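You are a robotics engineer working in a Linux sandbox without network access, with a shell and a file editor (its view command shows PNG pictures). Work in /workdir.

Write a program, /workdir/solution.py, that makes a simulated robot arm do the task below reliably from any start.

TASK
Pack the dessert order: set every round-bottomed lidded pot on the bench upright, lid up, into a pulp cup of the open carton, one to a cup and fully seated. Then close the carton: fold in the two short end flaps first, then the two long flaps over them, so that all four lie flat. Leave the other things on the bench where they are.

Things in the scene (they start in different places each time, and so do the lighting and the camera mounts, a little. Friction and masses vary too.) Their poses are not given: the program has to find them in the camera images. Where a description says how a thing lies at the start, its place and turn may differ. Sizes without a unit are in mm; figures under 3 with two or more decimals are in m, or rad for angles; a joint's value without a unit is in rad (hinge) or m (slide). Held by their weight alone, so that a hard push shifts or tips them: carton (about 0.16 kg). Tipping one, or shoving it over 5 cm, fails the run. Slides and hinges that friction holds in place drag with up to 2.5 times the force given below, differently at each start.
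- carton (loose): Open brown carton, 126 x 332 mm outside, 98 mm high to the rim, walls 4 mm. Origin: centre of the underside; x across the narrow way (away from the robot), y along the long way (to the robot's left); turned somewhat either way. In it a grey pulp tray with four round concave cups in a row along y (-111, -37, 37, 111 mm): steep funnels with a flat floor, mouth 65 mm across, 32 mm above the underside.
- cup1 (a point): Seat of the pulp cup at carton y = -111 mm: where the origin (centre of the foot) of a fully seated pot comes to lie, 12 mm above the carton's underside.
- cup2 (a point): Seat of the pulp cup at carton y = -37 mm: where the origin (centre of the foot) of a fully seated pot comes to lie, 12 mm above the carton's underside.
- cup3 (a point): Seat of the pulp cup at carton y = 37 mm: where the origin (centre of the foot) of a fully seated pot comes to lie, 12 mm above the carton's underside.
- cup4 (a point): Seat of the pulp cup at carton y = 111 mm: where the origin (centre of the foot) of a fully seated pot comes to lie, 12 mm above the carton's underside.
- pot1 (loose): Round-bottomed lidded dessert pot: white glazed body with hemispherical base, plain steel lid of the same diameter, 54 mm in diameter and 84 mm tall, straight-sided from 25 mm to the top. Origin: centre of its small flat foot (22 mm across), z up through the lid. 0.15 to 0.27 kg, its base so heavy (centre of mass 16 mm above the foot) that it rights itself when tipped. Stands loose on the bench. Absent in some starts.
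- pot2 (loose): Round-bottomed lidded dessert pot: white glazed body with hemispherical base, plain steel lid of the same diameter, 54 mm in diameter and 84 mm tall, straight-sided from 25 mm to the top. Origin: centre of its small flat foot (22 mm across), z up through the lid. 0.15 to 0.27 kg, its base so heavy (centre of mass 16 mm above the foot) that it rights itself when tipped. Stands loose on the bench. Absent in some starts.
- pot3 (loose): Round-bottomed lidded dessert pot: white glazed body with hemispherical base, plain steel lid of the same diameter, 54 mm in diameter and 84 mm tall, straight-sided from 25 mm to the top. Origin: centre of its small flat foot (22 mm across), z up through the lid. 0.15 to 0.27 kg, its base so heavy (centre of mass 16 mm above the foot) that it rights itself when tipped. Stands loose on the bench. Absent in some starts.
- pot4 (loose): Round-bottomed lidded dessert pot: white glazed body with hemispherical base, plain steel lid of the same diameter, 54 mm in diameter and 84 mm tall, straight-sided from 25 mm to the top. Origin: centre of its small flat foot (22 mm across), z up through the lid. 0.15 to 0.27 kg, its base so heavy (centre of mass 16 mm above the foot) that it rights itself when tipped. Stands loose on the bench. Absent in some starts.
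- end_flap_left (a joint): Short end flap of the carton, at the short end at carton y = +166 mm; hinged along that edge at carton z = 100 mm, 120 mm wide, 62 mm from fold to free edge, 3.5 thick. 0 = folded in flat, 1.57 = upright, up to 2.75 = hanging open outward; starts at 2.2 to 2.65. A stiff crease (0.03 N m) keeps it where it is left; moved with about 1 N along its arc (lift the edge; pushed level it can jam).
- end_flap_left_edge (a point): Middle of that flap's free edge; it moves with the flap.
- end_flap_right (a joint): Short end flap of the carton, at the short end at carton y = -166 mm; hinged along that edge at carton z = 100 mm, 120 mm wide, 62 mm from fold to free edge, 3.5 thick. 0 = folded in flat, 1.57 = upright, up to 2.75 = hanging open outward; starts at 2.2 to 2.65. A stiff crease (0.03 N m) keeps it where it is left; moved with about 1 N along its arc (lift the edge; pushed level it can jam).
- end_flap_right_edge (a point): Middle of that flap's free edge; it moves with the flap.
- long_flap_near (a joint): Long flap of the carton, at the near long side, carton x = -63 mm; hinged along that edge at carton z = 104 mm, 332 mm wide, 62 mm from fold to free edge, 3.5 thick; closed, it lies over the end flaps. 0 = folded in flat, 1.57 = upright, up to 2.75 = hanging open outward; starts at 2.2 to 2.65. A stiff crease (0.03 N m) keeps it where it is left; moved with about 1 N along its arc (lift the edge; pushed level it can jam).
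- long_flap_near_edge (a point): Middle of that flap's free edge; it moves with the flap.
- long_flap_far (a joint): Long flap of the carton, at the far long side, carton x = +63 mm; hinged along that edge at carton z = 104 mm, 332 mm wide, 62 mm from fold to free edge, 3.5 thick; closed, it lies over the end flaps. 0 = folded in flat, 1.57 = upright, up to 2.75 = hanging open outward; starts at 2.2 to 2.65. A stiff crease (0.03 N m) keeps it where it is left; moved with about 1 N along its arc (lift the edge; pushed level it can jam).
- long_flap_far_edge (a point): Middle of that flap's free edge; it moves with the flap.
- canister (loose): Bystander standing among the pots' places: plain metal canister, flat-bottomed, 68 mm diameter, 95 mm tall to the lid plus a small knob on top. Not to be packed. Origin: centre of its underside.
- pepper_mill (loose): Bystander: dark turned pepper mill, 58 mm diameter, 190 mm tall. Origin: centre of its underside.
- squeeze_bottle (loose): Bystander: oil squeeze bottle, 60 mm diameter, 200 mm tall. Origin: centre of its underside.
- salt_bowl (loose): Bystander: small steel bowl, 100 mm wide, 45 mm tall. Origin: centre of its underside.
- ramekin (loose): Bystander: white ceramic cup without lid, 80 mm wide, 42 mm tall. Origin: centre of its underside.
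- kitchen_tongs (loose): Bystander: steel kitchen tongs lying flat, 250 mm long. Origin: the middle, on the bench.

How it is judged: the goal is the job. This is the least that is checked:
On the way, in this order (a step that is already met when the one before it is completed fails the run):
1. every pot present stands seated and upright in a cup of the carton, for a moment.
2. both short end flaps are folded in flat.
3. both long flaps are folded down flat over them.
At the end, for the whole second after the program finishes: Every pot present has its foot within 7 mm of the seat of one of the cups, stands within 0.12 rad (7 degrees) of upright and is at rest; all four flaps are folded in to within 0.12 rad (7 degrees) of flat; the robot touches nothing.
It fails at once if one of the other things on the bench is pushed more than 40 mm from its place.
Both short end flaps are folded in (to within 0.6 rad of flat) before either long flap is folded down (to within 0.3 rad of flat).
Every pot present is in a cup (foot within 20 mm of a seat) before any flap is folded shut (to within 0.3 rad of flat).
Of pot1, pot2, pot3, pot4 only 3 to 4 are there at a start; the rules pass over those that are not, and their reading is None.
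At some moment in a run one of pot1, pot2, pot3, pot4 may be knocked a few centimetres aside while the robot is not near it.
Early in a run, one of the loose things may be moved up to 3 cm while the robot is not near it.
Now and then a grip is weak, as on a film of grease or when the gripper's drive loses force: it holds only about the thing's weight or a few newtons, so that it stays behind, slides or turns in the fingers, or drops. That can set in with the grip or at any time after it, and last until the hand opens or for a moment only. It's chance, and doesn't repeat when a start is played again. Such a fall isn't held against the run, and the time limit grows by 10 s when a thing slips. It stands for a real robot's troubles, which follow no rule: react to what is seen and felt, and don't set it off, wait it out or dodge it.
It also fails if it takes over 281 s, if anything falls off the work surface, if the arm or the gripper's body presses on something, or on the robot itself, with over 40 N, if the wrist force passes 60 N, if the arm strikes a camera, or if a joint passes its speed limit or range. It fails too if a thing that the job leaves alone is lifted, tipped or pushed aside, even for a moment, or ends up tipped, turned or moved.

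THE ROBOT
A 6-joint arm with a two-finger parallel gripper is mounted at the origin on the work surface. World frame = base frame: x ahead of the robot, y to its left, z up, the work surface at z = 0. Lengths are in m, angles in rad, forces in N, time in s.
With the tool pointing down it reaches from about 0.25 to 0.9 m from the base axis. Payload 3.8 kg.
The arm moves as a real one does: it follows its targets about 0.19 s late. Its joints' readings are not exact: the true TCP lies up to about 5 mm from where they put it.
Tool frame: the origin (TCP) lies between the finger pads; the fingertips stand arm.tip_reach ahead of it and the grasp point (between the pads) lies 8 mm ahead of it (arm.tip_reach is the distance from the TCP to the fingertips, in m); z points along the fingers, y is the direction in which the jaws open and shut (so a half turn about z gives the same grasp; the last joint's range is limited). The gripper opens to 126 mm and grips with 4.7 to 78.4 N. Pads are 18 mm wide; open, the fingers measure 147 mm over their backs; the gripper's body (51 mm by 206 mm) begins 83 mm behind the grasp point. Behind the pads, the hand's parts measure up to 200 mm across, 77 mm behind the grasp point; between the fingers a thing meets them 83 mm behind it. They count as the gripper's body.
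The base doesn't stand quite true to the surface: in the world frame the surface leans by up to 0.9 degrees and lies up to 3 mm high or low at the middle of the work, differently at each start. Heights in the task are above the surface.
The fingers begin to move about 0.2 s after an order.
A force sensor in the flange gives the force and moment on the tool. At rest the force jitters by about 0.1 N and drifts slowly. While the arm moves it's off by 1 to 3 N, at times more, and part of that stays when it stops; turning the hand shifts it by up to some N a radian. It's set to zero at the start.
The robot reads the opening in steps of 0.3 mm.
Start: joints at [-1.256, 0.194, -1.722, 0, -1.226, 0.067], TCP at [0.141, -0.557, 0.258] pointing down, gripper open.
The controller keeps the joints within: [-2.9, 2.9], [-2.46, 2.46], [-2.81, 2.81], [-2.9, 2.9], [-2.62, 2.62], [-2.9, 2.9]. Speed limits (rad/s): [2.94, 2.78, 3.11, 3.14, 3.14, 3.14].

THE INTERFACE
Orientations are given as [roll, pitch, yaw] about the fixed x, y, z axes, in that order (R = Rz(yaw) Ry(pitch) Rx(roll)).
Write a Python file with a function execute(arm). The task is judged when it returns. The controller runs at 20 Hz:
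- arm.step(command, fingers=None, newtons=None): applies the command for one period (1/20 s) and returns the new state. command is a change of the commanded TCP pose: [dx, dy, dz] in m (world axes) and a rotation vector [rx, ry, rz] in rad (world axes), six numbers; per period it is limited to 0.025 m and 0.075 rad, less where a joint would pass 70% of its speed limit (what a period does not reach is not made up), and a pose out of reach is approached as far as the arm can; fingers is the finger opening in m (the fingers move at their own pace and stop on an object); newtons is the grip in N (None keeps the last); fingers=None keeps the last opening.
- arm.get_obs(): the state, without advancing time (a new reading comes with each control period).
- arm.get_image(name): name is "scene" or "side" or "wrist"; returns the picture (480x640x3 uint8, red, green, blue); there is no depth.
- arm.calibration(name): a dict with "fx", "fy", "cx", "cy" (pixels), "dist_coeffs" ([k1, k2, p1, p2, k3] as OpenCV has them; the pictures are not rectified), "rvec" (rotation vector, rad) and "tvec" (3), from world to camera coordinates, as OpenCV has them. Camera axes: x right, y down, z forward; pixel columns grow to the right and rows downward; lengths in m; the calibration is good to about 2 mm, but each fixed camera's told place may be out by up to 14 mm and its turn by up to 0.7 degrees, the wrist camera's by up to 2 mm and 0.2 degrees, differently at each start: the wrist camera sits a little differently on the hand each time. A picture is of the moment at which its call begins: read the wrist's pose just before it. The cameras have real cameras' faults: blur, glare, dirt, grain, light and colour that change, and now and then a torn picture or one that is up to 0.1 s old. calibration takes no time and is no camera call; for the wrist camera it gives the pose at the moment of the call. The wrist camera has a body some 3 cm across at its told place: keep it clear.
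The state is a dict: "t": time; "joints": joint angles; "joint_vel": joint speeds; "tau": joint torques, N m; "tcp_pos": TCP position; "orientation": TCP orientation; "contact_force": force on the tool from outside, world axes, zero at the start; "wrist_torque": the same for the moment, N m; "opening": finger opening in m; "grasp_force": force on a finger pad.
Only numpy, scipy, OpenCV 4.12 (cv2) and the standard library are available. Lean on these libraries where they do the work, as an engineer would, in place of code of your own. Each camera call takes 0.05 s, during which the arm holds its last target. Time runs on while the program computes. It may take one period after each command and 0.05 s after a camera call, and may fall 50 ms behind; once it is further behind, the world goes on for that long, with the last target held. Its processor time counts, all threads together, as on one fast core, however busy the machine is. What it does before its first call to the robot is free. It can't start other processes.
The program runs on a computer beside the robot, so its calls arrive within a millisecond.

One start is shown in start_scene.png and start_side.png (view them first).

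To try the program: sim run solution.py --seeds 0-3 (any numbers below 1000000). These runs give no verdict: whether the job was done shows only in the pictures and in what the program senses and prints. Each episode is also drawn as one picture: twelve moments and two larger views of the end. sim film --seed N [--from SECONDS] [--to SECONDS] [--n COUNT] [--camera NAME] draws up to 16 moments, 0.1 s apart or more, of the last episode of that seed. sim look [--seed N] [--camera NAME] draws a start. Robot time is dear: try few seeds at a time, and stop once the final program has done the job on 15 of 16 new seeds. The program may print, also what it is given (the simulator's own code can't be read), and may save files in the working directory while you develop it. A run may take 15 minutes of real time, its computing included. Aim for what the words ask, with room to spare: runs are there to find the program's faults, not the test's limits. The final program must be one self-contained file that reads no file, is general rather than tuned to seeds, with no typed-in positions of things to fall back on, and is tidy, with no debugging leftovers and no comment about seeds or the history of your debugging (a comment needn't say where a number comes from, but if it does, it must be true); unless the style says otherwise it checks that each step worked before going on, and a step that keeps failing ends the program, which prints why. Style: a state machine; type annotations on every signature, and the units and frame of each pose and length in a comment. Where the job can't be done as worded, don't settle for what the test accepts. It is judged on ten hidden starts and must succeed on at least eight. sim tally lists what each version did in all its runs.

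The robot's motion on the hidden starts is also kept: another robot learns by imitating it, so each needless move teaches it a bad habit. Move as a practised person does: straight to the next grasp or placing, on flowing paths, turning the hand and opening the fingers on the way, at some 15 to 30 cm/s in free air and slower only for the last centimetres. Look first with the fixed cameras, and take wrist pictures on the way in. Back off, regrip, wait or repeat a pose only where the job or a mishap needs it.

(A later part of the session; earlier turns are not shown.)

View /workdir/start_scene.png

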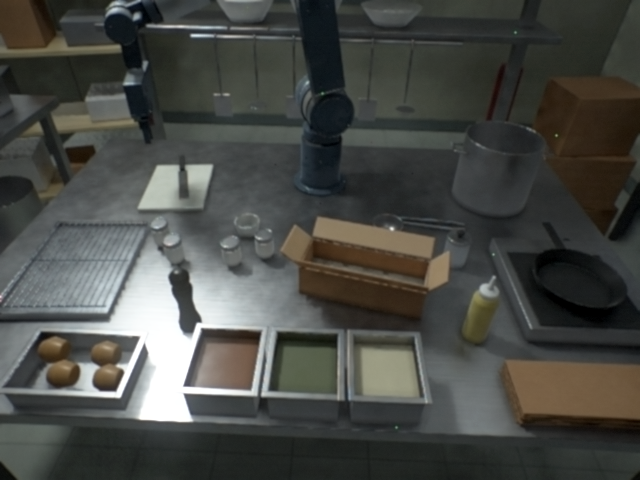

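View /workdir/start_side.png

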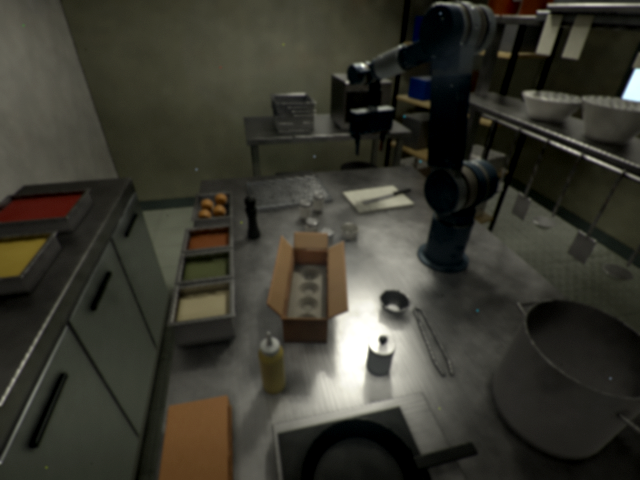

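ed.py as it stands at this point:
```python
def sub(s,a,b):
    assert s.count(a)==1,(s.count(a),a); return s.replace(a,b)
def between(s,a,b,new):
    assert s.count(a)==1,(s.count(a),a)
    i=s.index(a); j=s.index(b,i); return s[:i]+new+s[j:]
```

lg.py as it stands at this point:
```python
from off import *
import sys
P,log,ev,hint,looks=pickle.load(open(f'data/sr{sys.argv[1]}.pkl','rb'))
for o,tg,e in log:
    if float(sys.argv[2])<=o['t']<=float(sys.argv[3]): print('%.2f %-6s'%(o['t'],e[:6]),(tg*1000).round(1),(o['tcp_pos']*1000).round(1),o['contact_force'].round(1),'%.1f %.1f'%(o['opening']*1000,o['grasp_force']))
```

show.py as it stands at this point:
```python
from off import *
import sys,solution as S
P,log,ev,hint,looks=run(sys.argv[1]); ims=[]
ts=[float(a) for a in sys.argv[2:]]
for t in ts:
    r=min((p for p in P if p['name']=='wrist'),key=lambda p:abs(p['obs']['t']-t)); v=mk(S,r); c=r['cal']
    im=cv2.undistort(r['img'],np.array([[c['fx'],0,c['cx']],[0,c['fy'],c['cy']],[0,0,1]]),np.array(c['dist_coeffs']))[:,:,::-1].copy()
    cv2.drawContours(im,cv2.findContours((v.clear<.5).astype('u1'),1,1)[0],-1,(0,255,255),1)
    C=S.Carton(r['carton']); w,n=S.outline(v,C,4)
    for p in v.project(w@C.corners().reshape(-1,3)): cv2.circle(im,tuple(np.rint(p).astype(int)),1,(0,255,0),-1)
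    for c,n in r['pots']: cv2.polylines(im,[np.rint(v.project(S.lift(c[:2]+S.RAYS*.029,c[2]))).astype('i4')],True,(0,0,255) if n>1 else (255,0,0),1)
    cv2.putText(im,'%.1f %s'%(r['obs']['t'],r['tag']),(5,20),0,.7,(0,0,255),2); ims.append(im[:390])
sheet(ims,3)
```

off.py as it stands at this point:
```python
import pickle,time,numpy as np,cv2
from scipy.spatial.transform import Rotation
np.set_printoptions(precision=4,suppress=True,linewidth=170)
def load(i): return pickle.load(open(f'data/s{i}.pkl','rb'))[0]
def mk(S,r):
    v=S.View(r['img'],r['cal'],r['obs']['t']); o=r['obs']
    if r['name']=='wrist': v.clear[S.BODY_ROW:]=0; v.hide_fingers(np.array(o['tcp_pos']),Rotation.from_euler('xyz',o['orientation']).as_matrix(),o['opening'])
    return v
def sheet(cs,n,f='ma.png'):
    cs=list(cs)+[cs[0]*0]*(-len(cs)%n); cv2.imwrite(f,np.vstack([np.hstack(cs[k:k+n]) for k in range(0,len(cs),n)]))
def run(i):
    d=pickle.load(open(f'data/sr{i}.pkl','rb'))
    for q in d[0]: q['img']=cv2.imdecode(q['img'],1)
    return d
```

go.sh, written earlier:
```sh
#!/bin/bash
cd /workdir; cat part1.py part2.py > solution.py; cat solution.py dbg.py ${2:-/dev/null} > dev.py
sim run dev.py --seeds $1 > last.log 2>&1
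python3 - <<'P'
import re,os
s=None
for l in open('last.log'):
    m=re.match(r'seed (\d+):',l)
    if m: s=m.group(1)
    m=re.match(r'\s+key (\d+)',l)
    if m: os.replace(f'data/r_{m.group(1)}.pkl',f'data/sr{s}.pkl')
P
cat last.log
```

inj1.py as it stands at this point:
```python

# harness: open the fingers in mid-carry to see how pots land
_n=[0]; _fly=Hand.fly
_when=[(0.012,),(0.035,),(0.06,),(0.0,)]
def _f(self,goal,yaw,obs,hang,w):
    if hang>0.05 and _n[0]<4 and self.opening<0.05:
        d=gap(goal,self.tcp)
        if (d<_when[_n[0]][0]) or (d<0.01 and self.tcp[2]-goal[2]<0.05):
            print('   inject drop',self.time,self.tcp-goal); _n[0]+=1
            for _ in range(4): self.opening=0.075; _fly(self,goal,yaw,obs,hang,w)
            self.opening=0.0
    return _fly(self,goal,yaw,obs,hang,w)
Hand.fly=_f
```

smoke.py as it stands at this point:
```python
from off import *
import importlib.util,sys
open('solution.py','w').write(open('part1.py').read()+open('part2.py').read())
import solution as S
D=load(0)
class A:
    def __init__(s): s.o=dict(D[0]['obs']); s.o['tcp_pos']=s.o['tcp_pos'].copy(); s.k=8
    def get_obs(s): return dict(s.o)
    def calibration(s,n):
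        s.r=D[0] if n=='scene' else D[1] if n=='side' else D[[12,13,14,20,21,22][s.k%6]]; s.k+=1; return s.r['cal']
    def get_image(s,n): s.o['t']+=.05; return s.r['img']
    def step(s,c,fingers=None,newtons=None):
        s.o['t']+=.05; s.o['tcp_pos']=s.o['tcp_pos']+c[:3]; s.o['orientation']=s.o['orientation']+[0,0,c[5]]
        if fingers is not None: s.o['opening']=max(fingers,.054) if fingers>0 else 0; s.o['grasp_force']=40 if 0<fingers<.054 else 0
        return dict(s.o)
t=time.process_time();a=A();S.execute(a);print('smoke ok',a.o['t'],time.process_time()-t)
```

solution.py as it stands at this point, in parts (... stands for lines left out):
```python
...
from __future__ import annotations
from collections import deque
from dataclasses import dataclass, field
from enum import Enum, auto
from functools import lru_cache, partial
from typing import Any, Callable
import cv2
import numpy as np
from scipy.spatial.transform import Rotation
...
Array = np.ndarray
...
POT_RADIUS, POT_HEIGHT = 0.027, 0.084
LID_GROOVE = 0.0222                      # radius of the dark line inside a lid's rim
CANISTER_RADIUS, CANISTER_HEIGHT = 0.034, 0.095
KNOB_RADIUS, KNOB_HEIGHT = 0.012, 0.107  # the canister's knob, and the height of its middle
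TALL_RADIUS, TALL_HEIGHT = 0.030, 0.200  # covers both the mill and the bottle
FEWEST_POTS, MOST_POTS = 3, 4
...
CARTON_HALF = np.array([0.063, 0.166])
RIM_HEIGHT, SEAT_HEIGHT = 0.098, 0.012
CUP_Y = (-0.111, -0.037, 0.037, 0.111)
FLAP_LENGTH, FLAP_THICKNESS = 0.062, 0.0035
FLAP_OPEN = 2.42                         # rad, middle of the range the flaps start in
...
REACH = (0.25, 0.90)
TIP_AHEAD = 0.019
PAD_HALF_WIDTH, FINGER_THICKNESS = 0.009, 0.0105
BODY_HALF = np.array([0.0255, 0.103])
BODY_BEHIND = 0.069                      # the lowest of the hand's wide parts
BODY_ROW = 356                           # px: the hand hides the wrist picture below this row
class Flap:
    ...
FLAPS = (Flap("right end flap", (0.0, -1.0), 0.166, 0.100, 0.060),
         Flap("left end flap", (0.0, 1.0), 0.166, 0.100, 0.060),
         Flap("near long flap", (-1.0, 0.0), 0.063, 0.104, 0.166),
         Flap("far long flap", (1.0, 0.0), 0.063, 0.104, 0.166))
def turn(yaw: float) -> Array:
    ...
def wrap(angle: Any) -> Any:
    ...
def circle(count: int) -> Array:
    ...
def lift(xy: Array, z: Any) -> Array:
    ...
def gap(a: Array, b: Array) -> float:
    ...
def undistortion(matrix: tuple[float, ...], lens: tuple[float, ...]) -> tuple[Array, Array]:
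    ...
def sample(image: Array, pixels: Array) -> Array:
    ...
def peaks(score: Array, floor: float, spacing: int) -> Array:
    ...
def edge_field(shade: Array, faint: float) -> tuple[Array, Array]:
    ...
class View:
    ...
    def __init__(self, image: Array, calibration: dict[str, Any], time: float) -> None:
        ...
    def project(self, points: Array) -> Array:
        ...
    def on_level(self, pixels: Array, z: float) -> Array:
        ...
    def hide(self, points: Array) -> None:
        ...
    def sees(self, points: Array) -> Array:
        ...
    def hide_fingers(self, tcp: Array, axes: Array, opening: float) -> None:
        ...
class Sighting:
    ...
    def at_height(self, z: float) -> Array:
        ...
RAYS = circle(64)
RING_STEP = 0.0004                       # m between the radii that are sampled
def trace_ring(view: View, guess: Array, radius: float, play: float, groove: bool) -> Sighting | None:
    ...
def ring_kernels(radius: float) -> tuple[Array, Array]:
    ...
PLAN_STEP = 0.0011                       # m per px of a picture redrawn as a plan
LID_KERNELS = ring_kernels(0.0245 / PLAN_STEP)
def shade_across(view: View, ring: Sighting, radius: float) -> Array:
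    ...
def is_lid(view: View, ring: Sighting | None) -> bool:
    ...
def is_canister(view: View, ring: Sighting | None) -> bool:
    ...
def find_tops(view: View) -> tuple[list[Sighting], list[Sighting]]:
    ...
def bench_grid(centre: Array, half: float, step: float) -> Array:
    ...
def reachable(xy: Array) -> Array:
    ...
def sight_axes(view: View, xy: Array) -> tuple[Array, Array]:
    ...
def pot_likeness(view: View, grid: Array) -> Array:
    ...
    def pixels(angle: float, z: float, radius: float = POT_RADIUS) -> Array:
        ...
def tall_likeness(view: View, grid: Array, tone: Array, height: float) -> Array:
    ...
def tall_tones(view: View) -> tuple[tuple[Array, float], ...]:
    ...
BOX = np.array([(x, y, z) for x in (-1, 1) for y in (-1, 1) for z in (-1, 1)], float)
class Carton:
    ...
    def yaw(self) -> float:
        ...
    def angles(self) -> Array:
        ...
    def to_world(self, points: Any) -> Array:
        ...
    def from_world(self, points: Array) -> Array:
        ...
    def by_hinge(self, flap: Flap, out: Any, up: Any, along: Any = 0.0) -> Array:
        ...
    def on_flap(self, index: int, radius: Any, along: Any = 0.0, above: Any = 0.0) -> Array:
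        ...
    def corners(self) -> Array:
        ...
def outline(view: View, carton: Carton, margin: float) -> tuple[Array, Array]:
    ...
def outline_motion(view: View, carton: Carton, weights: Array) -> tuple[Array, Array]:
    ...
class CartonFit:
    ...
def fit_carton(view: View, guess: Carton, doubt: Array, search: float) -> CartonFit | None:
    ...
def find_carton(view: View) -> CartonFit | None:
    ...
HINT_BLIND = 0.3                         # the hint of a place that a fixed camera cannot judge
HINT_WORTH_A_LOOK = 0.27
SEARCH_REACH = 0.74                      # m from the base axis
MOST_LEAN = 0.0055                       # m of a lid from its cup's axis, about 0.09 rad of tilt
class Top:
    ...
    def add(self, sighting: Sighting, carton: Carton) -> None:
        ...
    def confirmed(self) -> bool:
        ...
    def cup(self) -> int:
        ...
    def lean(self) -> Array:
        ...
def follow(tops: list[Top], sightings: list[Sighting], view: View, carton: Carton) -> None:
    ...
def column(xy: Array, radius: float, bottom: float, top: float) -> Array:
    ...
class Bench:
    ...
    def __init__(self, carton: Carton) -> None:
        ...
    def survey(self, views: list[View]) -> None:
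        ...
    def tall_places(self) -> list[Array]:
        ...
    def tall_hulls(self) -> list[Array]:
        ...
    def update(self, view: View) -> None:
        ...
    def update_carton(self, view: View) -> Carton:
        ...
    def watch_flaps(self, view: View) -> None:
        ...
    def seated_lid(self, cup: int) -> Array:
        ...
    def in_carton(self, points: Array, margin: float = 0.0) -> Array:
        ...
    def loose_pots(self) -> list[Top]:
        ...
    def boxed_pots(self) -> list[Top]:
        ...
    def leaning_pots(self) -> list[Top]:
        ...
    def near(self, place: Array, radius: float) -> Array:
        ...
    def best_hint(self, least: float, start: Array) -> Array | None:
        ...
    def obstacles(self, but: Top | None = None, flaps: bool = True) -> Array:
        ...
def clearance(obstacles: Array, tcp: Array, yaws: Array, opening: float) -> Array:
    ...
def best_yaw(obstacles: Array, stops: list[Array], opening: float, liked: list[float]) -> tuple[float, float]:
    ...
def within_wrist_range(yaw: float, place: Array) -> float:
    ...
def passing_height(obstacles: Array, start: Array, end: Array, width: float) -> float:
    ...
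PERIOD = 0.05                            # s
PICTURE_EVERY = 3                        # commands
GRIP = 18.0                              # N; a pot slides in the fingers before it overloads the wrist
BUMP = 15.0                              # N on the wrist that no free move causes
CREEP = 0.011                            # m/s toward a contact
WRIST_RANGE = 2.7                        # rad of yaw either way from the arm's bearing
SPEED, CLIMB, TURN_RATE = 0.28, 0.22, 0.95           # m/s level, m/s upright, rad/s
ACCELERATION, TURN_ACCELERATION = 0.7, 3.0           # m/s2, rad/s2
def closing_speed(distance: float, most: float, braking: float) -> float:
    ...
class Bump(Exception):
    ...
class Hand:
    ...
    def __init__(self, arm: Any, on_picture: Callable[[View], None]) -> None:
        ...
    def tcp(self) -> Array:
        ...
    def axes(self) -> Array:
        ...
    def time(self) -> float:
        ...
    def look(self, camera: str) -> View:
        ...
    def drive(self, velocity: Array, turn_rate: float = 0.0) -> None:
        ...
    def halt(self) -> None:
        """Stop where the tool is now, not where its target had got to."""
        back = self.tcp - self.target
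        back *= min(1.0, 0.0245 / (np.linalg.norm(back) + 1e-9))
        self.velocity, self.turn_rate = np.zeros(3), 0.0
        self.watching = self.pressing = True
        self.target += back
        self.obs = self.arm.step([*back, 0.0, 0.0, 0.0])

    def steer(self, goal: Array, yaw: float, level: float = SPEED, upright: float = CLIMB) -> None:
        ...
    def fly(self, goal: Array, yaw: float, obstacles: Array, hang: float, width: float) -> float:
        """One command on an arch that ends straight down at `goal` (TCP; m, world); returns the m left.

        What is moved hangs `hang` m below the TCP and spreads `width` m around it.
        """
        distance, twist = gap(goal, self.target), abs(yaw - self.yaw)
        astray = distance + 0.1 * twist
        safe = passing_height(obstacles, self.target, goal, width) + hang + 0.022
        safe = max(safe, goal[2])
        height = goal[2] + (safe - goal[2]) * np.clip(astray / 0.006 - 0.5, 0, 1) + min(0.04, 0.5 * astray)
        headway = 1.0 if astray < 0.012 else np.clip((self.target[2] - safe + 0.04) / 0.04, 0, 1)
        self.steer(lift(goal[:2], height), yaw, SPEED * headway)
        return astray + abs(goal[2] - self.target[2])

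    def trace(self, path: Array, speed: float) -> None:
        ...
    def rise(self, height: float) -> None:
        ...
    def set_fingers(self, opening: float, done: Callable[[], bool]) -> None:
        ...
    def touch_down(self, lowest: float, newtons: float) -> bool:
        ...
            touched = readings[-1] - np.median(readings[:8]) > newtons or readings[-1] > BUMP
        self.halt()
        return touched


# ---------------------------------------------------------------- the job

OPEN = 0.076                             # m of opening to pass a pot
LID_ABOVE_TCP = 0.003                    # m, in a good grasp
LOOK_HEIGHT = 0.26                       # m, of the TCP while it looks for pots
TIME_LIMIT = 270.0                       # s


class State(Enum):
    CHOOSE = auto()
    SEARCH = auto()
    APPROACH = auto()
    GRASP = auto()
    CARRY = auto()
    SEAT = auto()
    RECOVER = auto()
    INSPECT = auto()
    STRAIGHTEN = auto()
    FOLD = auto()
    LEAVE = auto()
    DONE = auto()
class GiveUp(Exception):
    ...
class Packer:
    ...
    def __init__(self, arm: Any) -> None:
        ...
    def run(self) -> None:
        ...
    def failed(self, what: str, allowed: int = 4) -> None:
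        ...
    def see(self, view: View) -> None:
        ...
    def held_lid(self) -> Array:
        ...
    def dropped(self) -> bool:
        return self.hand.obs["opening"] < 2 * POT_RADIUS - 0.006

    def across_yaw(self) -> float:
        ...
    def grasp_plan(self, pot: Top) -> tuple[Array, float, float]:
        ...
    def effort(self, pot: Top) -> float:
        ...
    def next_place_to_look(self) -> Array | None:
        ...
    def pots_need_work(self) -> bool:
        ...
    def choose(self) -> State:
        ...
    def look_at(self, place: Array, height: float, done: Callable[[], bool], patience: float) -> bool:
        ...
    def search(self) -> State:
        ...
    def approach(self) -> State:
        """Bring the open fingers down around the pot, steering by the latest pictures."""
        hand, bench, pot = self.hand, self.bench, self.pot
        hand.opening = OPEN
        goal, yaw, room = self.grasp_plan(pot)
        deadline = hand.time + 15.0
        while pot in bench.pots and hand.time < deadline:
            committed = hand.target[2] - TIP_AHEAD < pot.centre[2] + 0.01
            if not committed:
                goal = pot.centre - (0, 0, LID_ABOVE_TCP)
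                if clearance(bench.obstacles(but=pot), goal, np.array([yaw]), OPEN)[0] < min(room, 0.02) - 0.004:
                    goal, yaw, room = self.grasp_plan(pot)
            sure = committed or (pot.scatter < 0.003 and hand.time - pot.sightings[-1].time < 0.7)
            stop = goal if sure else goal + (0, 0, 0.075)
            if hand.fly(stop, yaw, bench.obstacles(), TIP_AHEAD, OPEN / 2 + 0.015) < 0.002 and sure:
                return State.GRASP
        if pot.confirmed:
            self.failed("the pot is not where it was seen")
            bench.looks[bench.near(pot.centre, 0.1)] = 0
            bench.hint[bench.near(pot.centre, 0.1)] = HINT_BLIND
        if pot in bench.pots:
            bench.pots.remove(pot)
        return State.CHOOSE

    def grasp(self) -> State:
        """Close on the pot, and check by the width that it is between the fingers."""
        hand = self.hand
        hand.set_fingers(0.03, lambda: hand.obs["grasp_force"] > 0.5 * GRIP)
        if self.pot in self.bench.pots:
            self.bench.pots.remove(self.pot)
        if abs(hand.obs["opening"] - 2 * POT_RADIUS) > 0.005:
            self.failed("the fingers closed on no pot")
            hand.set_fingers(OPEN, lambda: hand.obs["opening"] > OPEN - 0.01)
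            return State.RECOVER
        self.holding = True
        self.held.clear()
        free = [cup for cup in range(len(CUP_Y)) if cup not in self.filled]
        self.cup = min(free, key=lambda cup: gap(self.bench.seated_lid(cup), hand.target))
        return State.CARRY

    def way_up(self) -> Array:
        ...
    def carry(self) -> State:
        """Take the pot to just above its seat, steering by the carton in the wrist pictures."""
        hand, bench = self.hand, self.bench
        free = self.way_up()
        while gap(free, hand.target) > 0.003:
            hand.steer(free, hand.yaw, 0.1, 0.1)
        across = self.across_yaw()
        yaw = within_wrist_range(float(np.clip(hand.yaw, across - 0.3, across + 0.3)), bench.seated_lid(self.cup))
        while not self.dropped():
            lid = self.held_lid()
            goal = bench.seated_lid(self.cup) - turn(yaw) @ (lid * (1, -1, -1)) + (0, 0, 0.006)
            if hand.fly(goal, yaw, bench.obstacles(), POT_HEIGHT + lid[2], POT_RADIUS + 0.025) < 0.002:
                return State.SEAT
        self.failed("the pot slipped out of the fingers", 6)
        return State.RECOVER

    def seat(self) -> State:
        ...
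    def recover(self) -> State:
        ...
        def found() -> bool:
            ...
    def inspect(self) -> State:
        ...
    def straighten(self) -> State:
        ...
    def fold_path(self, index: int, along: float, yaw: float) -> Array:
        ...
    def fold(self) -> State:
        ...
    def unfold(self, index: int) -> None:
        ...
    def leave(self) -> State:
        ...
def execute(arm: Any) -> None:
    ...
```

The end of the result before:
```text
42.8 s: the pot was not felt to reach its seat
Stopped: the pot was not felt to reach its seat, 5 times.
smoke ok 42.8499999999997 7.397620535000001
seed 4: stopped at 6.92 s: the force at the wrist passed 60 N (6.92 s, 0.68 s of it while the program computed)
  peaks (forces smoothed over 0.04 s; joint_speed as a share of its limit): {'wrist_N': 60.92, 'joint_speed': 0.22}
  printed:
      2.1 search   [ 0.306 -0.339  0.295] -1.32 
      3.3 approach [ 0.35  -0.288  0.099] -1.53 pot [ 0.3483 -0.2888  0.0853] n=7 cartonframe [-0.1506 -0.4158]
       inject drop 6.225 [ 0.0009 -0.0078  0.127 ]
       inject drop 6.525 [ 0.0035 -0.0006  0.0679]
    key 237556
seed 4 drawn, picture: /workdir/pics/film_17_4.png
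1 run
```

```bash
cd /workdir; python3 - <<'E'
from ed import *
s=open('part2.py').read()
s=sub(s,'''        return self.hand.obs["opening"] < 2 * POT_RADIUS - 0.006''','''        """Whether the pads have lost the pot."""
        return bool(self.hand.obs["grasp_force"] < 0.3 or self.hand.obs["opening"] < 2 * POT_RADIUS - 0.002)''')
s=sub(s,"hand.set_fingers(0.03,","hand.set_fingers(SHUT,")
s=sub(s,"OPEN = 0.076                             # m of opening to pass a pot\n","OPEN = 0.076                             # m of opening to pass a pot\nSHUT = 0.051                             # m; barely under a pot's width, so as not to shut over a dropped one\n")
s=sub(s,'''        if abs(hand.obs["opening"] - 2 * POT_RADIUS) > 0.005:''','''        if self.dropped():''')
s=sub(s,'''        self.failed("the pot slipped out of the fingers", 6)
''','''        hand.opening = OPEN
        if hand.velocity[2] < 0:
            hand.halt()
        self.failed("the pot slipped out of the fingers", 6)
''')
s=sub(s,"self.obs = self.arm.step([*back, 0.0, 0.0, 0.0])","self.obs = self.arm.step([*back, 0.0, 0.0, 0.0], fingers=self.opening)")
s=sub(s,"        self.steer(lift(goal[:2], height), yaw, SPEED * headway)\n","        gentle = 0.05 + 1.6 * (self.target[2] - goal[2]) if height < self.target[2] else CLIMB\n        self.steer(lift(goal[:2], height), yaw, SPEED * headway, min(gentle, CLIMB))\n")
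open('part2.py','w').write(s)
E
cat > inj1.py <<'E'

# harness: open the fingers in mid-carry to see how pots land
_n=[0]; _fly=Hand.fly
_when=[0.015,0.04,0.07,0.0]
def _f(self,goal,yaw,obs,hang,w):
    if hang>0.05 and _n[0]<4 and self.opening<0.06:
        d=gap(goal,self.tcp)
        if (d<_when[_n[0]]) or (d<0.01 and self.tcp[2]-goal[2]<0.07):
            print('   inject drop',self.time,self.tcp-goal); _n[0]+=1; self.opening=0.0601
    return _fly(self,goal,yaw,obs,hang,w)
Hand.fly=_f
E
sed -i 's/0<fingers<.054/0<fingers<.053/' smoke.py; python3 smoke.py | tail -2 && ./go.sh 4 inj1.py; python3 lg.py 4 3.6 4.4
```

```text
Stopped: the pot was not felt to reach its seat, 5 times.
smoke ok 43.149999999999686 7.1312824159999995
seed 4: ran (46.18 s, 0.88 s of it while the program computed)
  peaks (forces smoothed over 0.04 s; joint_speed as a share of its limit): {'wrist_N': 19.49, 'joint_speed': 0.28}
  printed:
      1.5 search   [ 0.216 -0.462  0.299] -1.32 
      3.3 approach [ 0.442 -0.48   0.101] -1.52 pot [ 0.4384 -0.4785  0.0882] n=8 cartonframe [-0.0368 -0.5924]
       inject drop 6.7 [-0.0007 -0.0126  0.1317]
    7.0 s: the pot slipped out of the fingers
      7.0 carry    [0.537 0.001 0.175] -1.52 cup 0 held [ 0.0007  0.0004 -0.0002] 3 carton [ 0.5512  0.1113  0.0009 -0.134   2.532   2.2536  2.2165  2.6078]
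      7.5 recover  [0.538 0.001 0.216] -1.52 c0[-2.4 -1.8]z97n3
      8.6 approach [ 0.622 -0.155  0.225] -1.35 pot [ 0.6622 -0.2405  0.0862] n=1 cartonframe [ 0.1594 -0.3331]
     10.4 approach [ 0.488 -0.401  0.095] -1.54 pot [ 0.488  -0.4012  0.0866] n=9 cartonframe [ 0.0094 -0.5165]
       inject drop 13.55 [-0.0013 -0.0345  0.1463]
    13.9 s: the pot slipped out of the fingers
     13.9 carry    [0.547 0.072 0.199] -1.54 cup 1 held [ 0.0003  0.0004 -0.0012] 3 carton [ 0.5501  0.1114  0.0005 -0.1401  2.5334  2.2536  2.2207  2.6052]
     14.8 recover  [0.547 0.071 0.259] -1.54 c0[0.5 0.2]z97n9 c1[-1.8 -1.2]z98n3
     17.3 approach [ 0.661 -0.242  0.091] -1.25 pot [ 0.6609 -0.2423  0.0863] n=9 cartonframe [ 0.1607 -0.3333]
       inject drop 20.0 [ 0.0186 -0.0604  0.1672]
    20.4 s: the pot slipped out of the fingers
     20.4 carry    [0.557 0.136 0.229] -1.41 cup 2 held [ 0.0007  0.0006 -0.003 ] 3 carton [ 0.5462  0.1111 -0.     -0.1301  2.5466  2.2536  2.2167  2.6183]
     21.2 recover  [0.557 0.136 0.289] -1.41 c0[-0.9 -0.4]z96n9 c1[-3.1 -2.3]z96n9 c2[13.2  8.1]z100n3
     22.6 search   [0.379 0.26  0.271] -1.41 
     22.9 search   [0.374 0.264 0.265] -1.41 
     23.1 search   [0.36  0.276 0.271] -1.41 
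     24.1 search   [0.392 0.383 0.272] -1.41 
     25.9 inspect  [0.547 0.149 0.205] -1.41 c0[-0.9 -0.3]z95n9 c1[-0.7 -1.6]z96n9 c2[16.1  7.9]z93n3
     26.2 fold     [0.544 0.165 0.207] -1.43 
    LEAN 2 [0.0161 0.0079] [0.5648 0.1535 0.0942]
     26.2 straighten [0.544 0.165 0.207] -1.43 c0[-0.9 -0.3]z95n9 c1[-0.5 -1.7]z96n9 c2[16.1  7.9]z93n5
          touch True z-lowest 8.9mm [-4.  -1.9 16.5]
     29.9 fold     [0.525 0.249 0.124] -1.43 
          touch True z-lowest 8.0mm [-2.4  0.4 16.4]
     34.9 fold     [ 0.529 -0.028  0.125] -1.42 
          touch True z-lowest 8.8mm [ 1.8  2.2 16.2]
     39.2 fold     [0.511 0.116 0.129] -1.41 
          touch True z-lowest 9.0mm [-3.7 -0.4 18.7]
     43.5 fold     [0.578 0.106 0.129] -1.40 
     44.6 leave    [0.578 0.106 0.256] -1.40 c0[0.3 0.1]z94n9 c1[-1.2 -2.7]z97n9 c2[ 32.2 -23.7]z101n2 standing [0, 0, 0, 0]
    DONE 44.65
    key 237556
seed 4 drawn, picture: /workdir/pics/film_18_4.png
1 run
3.60 grasp  [ 439.  -478.3   86.9] [ 440.2 -478.4   88.8] [0.6 1.1 0.1] 71.1 0.0
3.65 grasp  [ 439.  -478.3   86.9] [ 440.3 -478.6   88.8] [ 0.1  1.2 -0.1] 62.2 0.0
3.70 grasp  [ 439.  -478.3   86.9] [ 440.3 -478.6   88.8] [-0.4  1.3  0.9] 55.0 0.3
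3.80 grasp  [ 439.  -478.3   86.9] [ 440.3 -478.6   88.8] [0.1 1.1 0.4] 53.6 18.0
3.85 carry  [ 439.  -478.3   89. ] [ 440.3 -478.6   88.8] [0.5 1.3 0.5] 53.6 18.0
3.90 carry  [ 439.  -478.3   96.9] [ 440.3 -478.6   88.8] [0.4 1.5 0.4] 53.6 18.0
4.00 carry  [ 439.  -478.3  109.5] [ 440.3 -478.6   88.8] [0.5 1.2 0.3] 53.6 18.0
4.05 carry  [ 439.  -478.3  120. ] [ 439.3 -477.6   89.2] [ 0.2  0.3 -4.5] 53.6 18.0
4.10 carry  [ 439.  -478.3  136.5] [ 437.1 -475.5   92. ] [-0.2  0.7 -5. ] 53.6 18.0
4.20 carry  [ 439.  -478.3  153. ] [ 435.3 -474.3  108.3] [-0.2  0.6 -3.2] 53.6 18.0
4.25 carry  [ 439.  -478.3  164. ] [ 436.4 -475.7  119.6] [-0.4  0.3 -4.3] 53.6 18.0
4.30 carry  [ 439.  -478.3  180.5] [ 437.3 -476.8  131.4] [ 0.7  0.3 -4.9] 53.6 18.0
4.40 carry  [ 439.  -478.3  197. ] [ 438.1 -477.7  155.1] [-0.7  0.7 -1. ] 53.6 18.0
```

```bash
cd /workdir; python3 show.py 4 1.7 2.1 4.8 5.2 5.6 8.0 8.4 8.8 9.2 12.0 16.2 21.2
```

View /workdir/ma.png

View /workdir/pics/film_18_4.png

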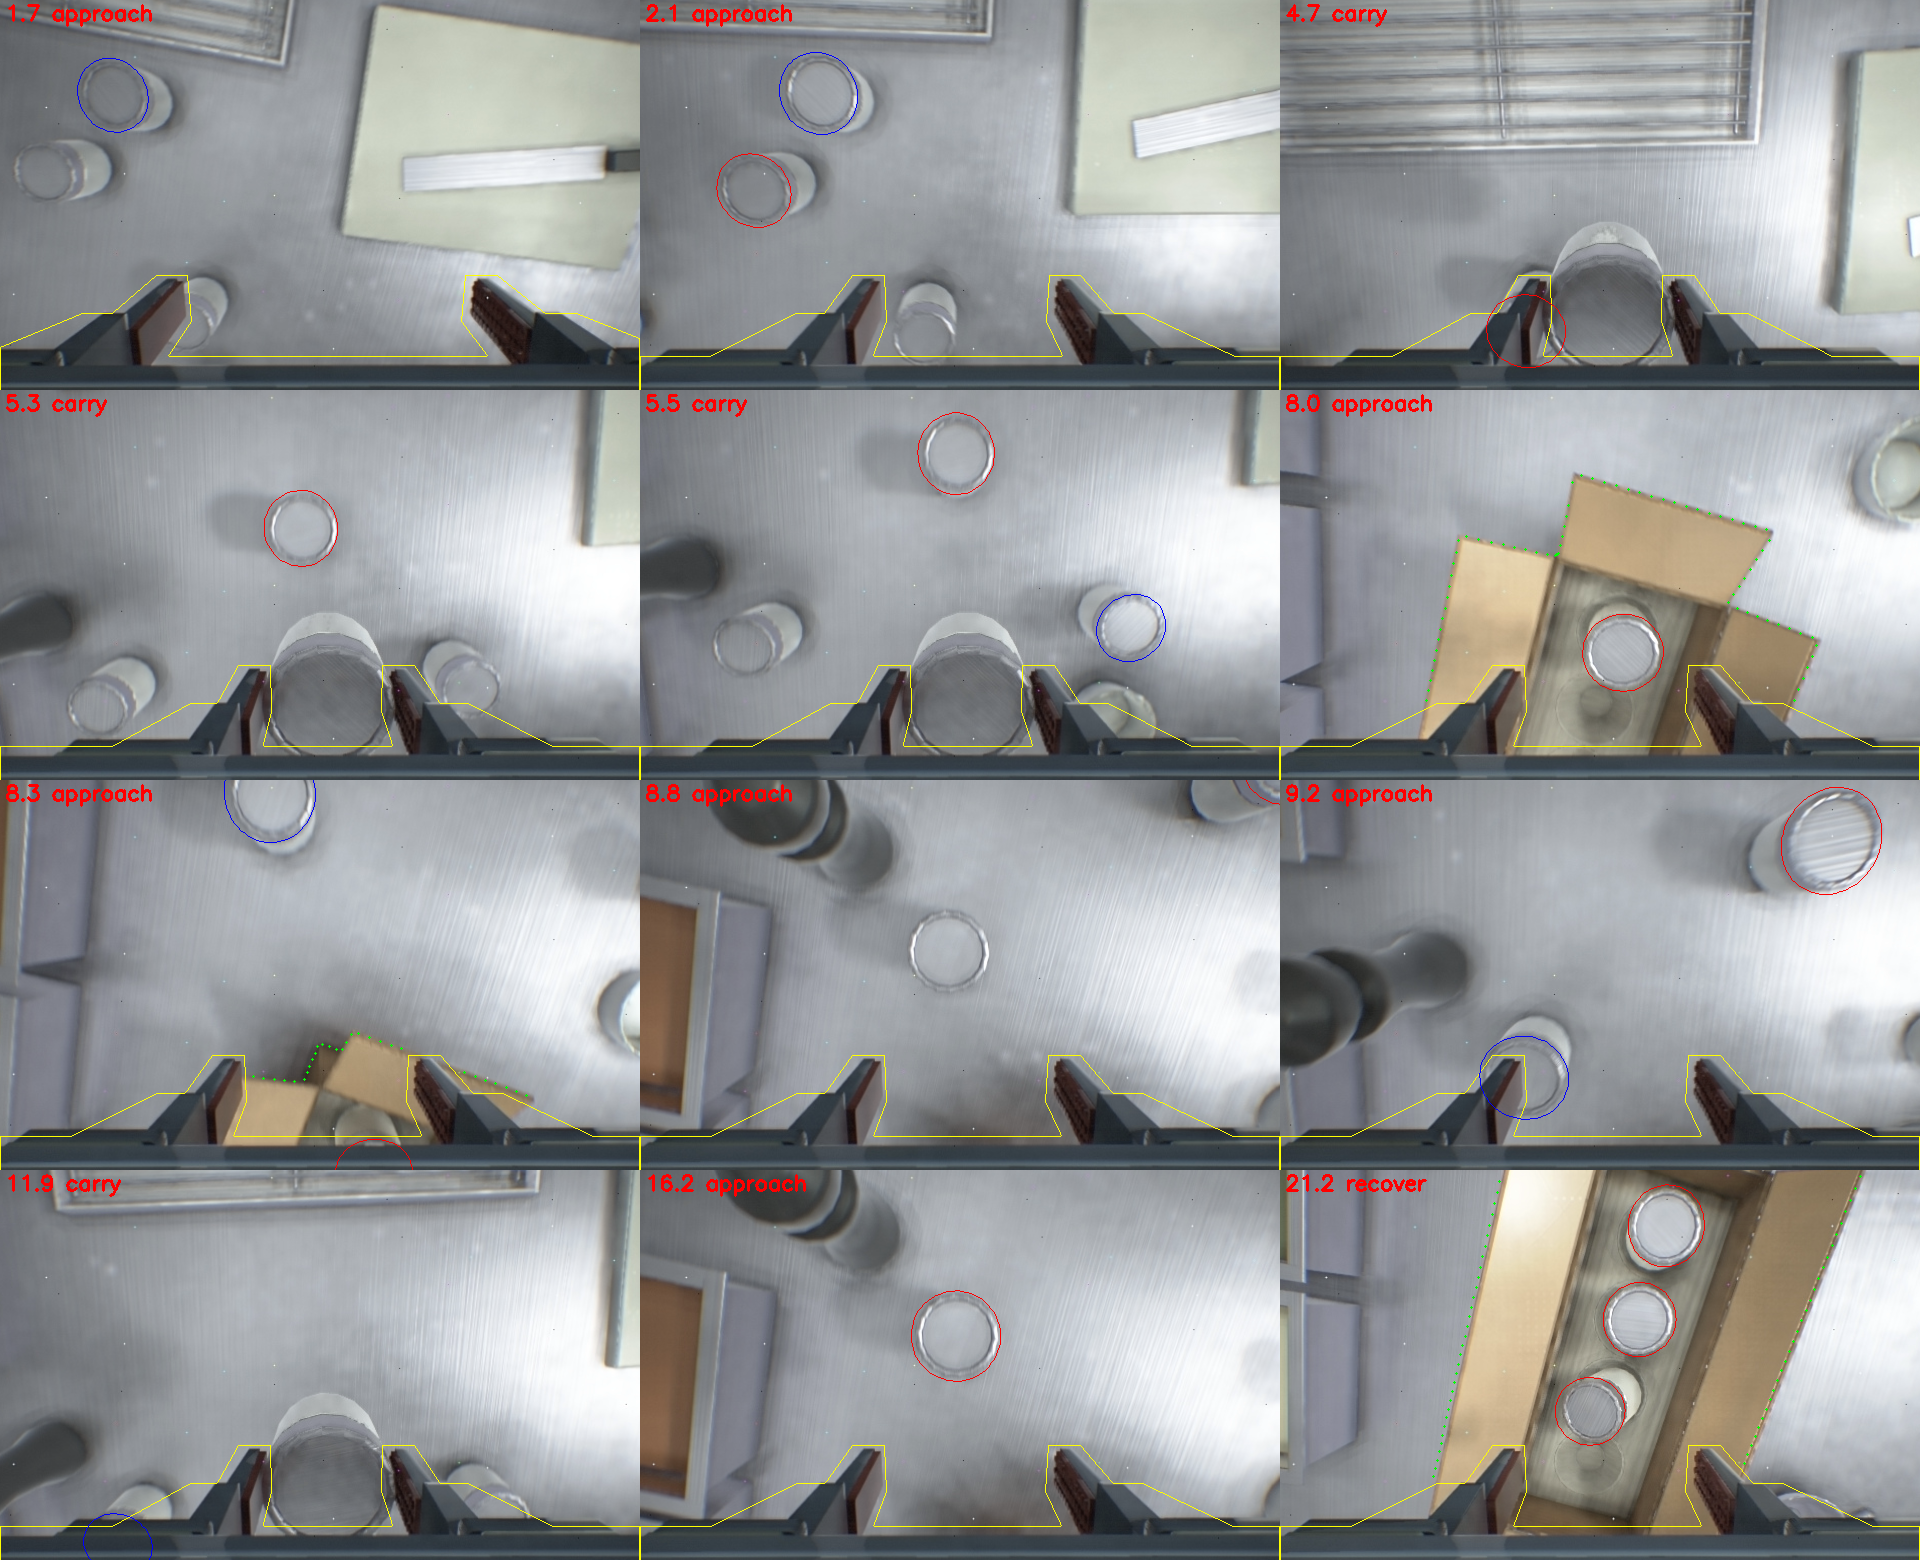

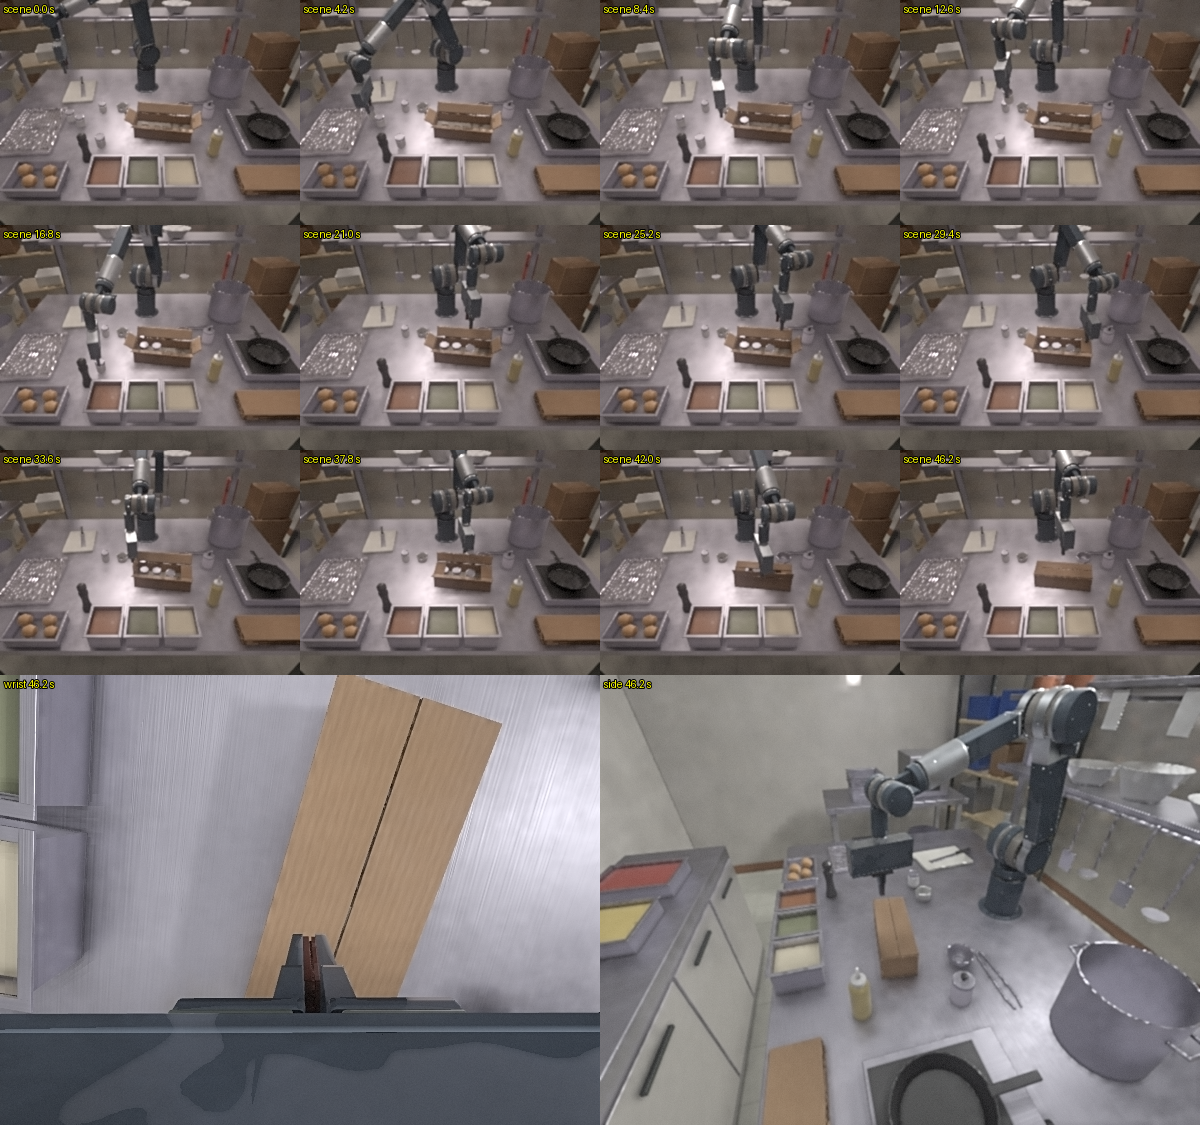

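```bash
cd /workdir; cat > ds.py <<'E'
from off import *
import solution as S,sys
orig=S.is_lid
def feats(v,s):
    sh=S.shade_across(v,s,.0295)
    if len(sh)<20: return None
    bead=sh[:,23:27].max(1)-np.maximum(sh[:,21:24].min(1),sh[:,26:].min(1))
    middle=np.median(sh[:,:6].mean(1)-sh[:,17:20].mean(1))
    busy=np.abs(np.diff(sh[:,20:29],axis=1)).mean(1); calm=np.abs(np.diff(sh[:,4:19],axis=1)).mean(1)
    c=s.at_height(np.clip(s.centre[2],.08,.096))
    to=v.eye[:2]-c[:2]; a=np.arctan2(to[1],to[0])+np.linspace(-1,1,9); rim=c[:2]+.027*np.c_[np.cos(a),np.sin(a)]
    P=lambda z:S.sample(v.shade,v.project(S.lift(rim,c[2]-z)))
    white=np.median(P(.028)-P(.011)); obl=np.linalg.norm(to)/(v.eye[2]-c[2])
    pts=S.lift(c[:2]+S.RAYS*.0245,c[2]); 
    out=np.median(S.sample(v.shade,v.project(S.lift(c[:2]+S.RAYS*.036,c[2])))[v.sees(S.lift(c[:2]+S.RAYS*.036,c[2]))])-np.median(sh[:,:18])
    return [s.score,np.mean(bead>.02),middle,np.mean(np.tanh(np.maximum(busy-calm,0)/.02)),np.median(calm),white,obl,len(sh)/64,out,np.mean(np.tanh(np.maximum(bead,0)/.05))]
if __name__=='__main__':
  rows=[]
  sets=[('p%d'%i,load(i)[4:]) for i in range(8)]+[('r'+a,[p for p in run(a)[0][2:] if p['name']=='wrist' and p['tag'] not in('grasp','seat','leave')][:150]) for a in sys.argv[1:]]
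  for name,D in sets:
    for r in D:
      v=mk(S,r); C=[]
      if 'carton' in r:
        for h in S.Carton(r['carton']).corners()[:4]: v.hide(h)
        if r['holding']: t=r['obs']['tcp_pos']; v.hide(S.column(t,.031,t[2]-.081,t[2]+.003))
      S.is_lid=lambda v,r:r is not None
      for s in S.find_tops(v)[0]:
        f=feats(v,s)
        if f is None: continue
        p=s.at_height(.086); A=np.array([[.0011,0,p[0]-.044],[0,.0011,p[1]-.044],[0,0,.086],[0,0,1]])
        c=cv2.warpPerspective(np.exp(v.shade)-20,v.matrix@A,(80,80),flags=17).clip(0,255).astype('u1')
        rows.append(dict(set=name,t=r['obs']['t'],p=p,f=f,old=orig(v,s),im=c))
  pickle.dump(rows,open('data/ds.pkl','wb')); print(len(rows))
E
python3 ds.py 1 2 3 4 2>&1 | tail -1; cat > ds2.py <<'E'
from off import *
rows=pickle.load(open('data/ds.pkl','rb'))
for r in rows:
    n=sum(1 for q in rows if q['set']==r['set'] and q['old'] and np.hypot(*(q['p']-r['p'])[:2])<.006 and abs(q['t']-r['t'])<12)
    m=sum(1 for q in rows if q['set']==r['set'] and q['old'] and np.hypot(*(q['p']-r['p'])[:2])<.03)
    r['y']=1 if n>=2 or r['old'] else 0 if m==0 else -1
F=np.nan_to_num(np.array([r['f'] for r in rows])); y=np.array([r['y'] for r in rows]); old=np.array([r['old'] for r in rows])
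print((y==1).sum(),(y==0).sum(),(y<0).sum(),'old recall',old[y==1].mean())
names='score beadf middle busy calm white obl vis out bead2'.split()
for k,n in enumerate(names): print(n,np.percentile(F[y==1,k],[2,10,50,90,98]).round(2),np.percentile(F[y==0,k],[2,10,50,90,98]).round(2))
def fit(X):
    X=np.c_[X,np.ones(len(X))]; m=y>=0; w=np.zeros(X.shape[1])
    for _ in range(30):
        p=1/(1+np.exp(-X[m]@w)); w-=np.linalg.solve((X[m].T*(p*(1-p)))@X[m]+.01*np.eye(len(w)),X[m].T@(p-y[m])+.01*w)
    z=X@w; print(w.round(1),[(t,(z[y==1]>t).mean().round(3),int((z[y==0]>t).sum())) for t in (-2,0,2)]); return z
am=np.minimum(np.abs(F[:,2]),.3)
fit(np.c_[F[:,0],F[:,1],am]);fit(np.c_[F[:,0],F[:,3],am]);z=fit(np.c_[F[:,0],F[:,1],F[:,3],am]);fit(np.c_[F[:,0],F[:,1],F[:,3],am,np.clip(F[:,5],-.1,.15),F[:,7],np.clip(np.abs(F[:,8]),0,.5)])
L=[]
for sel in (np.where(y==1)[0][np.argsort(z[y==1])][:69],np.where(y==0)[0][np.argsort(-z[y==0])][:92],np.where(y==-1)[0][np.argsort(-z[y==-1])][:46]):
  for i in sel:
    c=cv2.cvtColor(rows[i]['im'],8); cv2.putText(c,'%s %.1f'%(rows[i]['set'],z[i]),(0,10),0,.4,[(0,0,255),(0,200,0),(255,0,0)][y[i]]); L.append(c)
sheet(L,23)
E
python3 ds2.py
```

View /workdir/ma.png

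```text
3051
799 2067 185 old recall 0.8260325406758448
score [0.22 0.39 0.74 0.94 0.98] [0.03 0.07 0.16 0.42 0.73]
beadf [0.33 0.55 0.94 1.   1.  ] [0.   0.   0.1  0.34 0.52]
middle [-0.17 -0.01  0.02  0.05  0.08] [-0.51 -0.15  0.01  0.19  0.33]
busy [0.71 0.87 0.98 1.   1.  ] [0.18 0.29 0.53 0.77 0.91]
calm [0.   0.   0.01 0.02 0.04] [0.   0.   0.01 0.03 0.06]
white [-0.19 -0.02  0.11  0.2   0.23] [-0.18 -0.02  0.03  0.13  0.21]
obl [0.03 0.08 0.28 0.53 0.67] [0.09 0.21 0.5  0.72 0.83]
vis [0.5  0.66 1.   1.   1.  ] [0.48 0.62 1.   1.   1.  ]
out [-0.73 -0.48 -0.14 -0.02  0.09] [-0.52 -0.33  0.01  0.48  0.71]
bead2 [0.29 0.51 0.89 0.99 1.  ] [0.01 0.02 0.1  0.3  0.49]
[  5.1  11.3 -19.   -6.3] [(-2, np.float64(0.981), 104), (0, np.float64(0.937), 28), (2, np.float64(0.879), 3)]
[  4.7  13.2 -16.5 -12.4] [(-2, np.float64(0.975), 192), (0, np.float64(0.914), 58), (2, np.float64(0.768), 12)]
[ -1.6  11.4  10.1 -16.  -11.5] [(-2, np.float64(0.984), 62), (0, np.float64(0.964), 14), (2, np.float64(0.905), 5)]
[ -1.7  10.9  11.7 -13.9  -3.2   2.   -1.2 -13.9] [(-2, np.float64(0.985), 60), (0, np.float64(0.966), 12), (2, np.float64(0.906), 4)]
```

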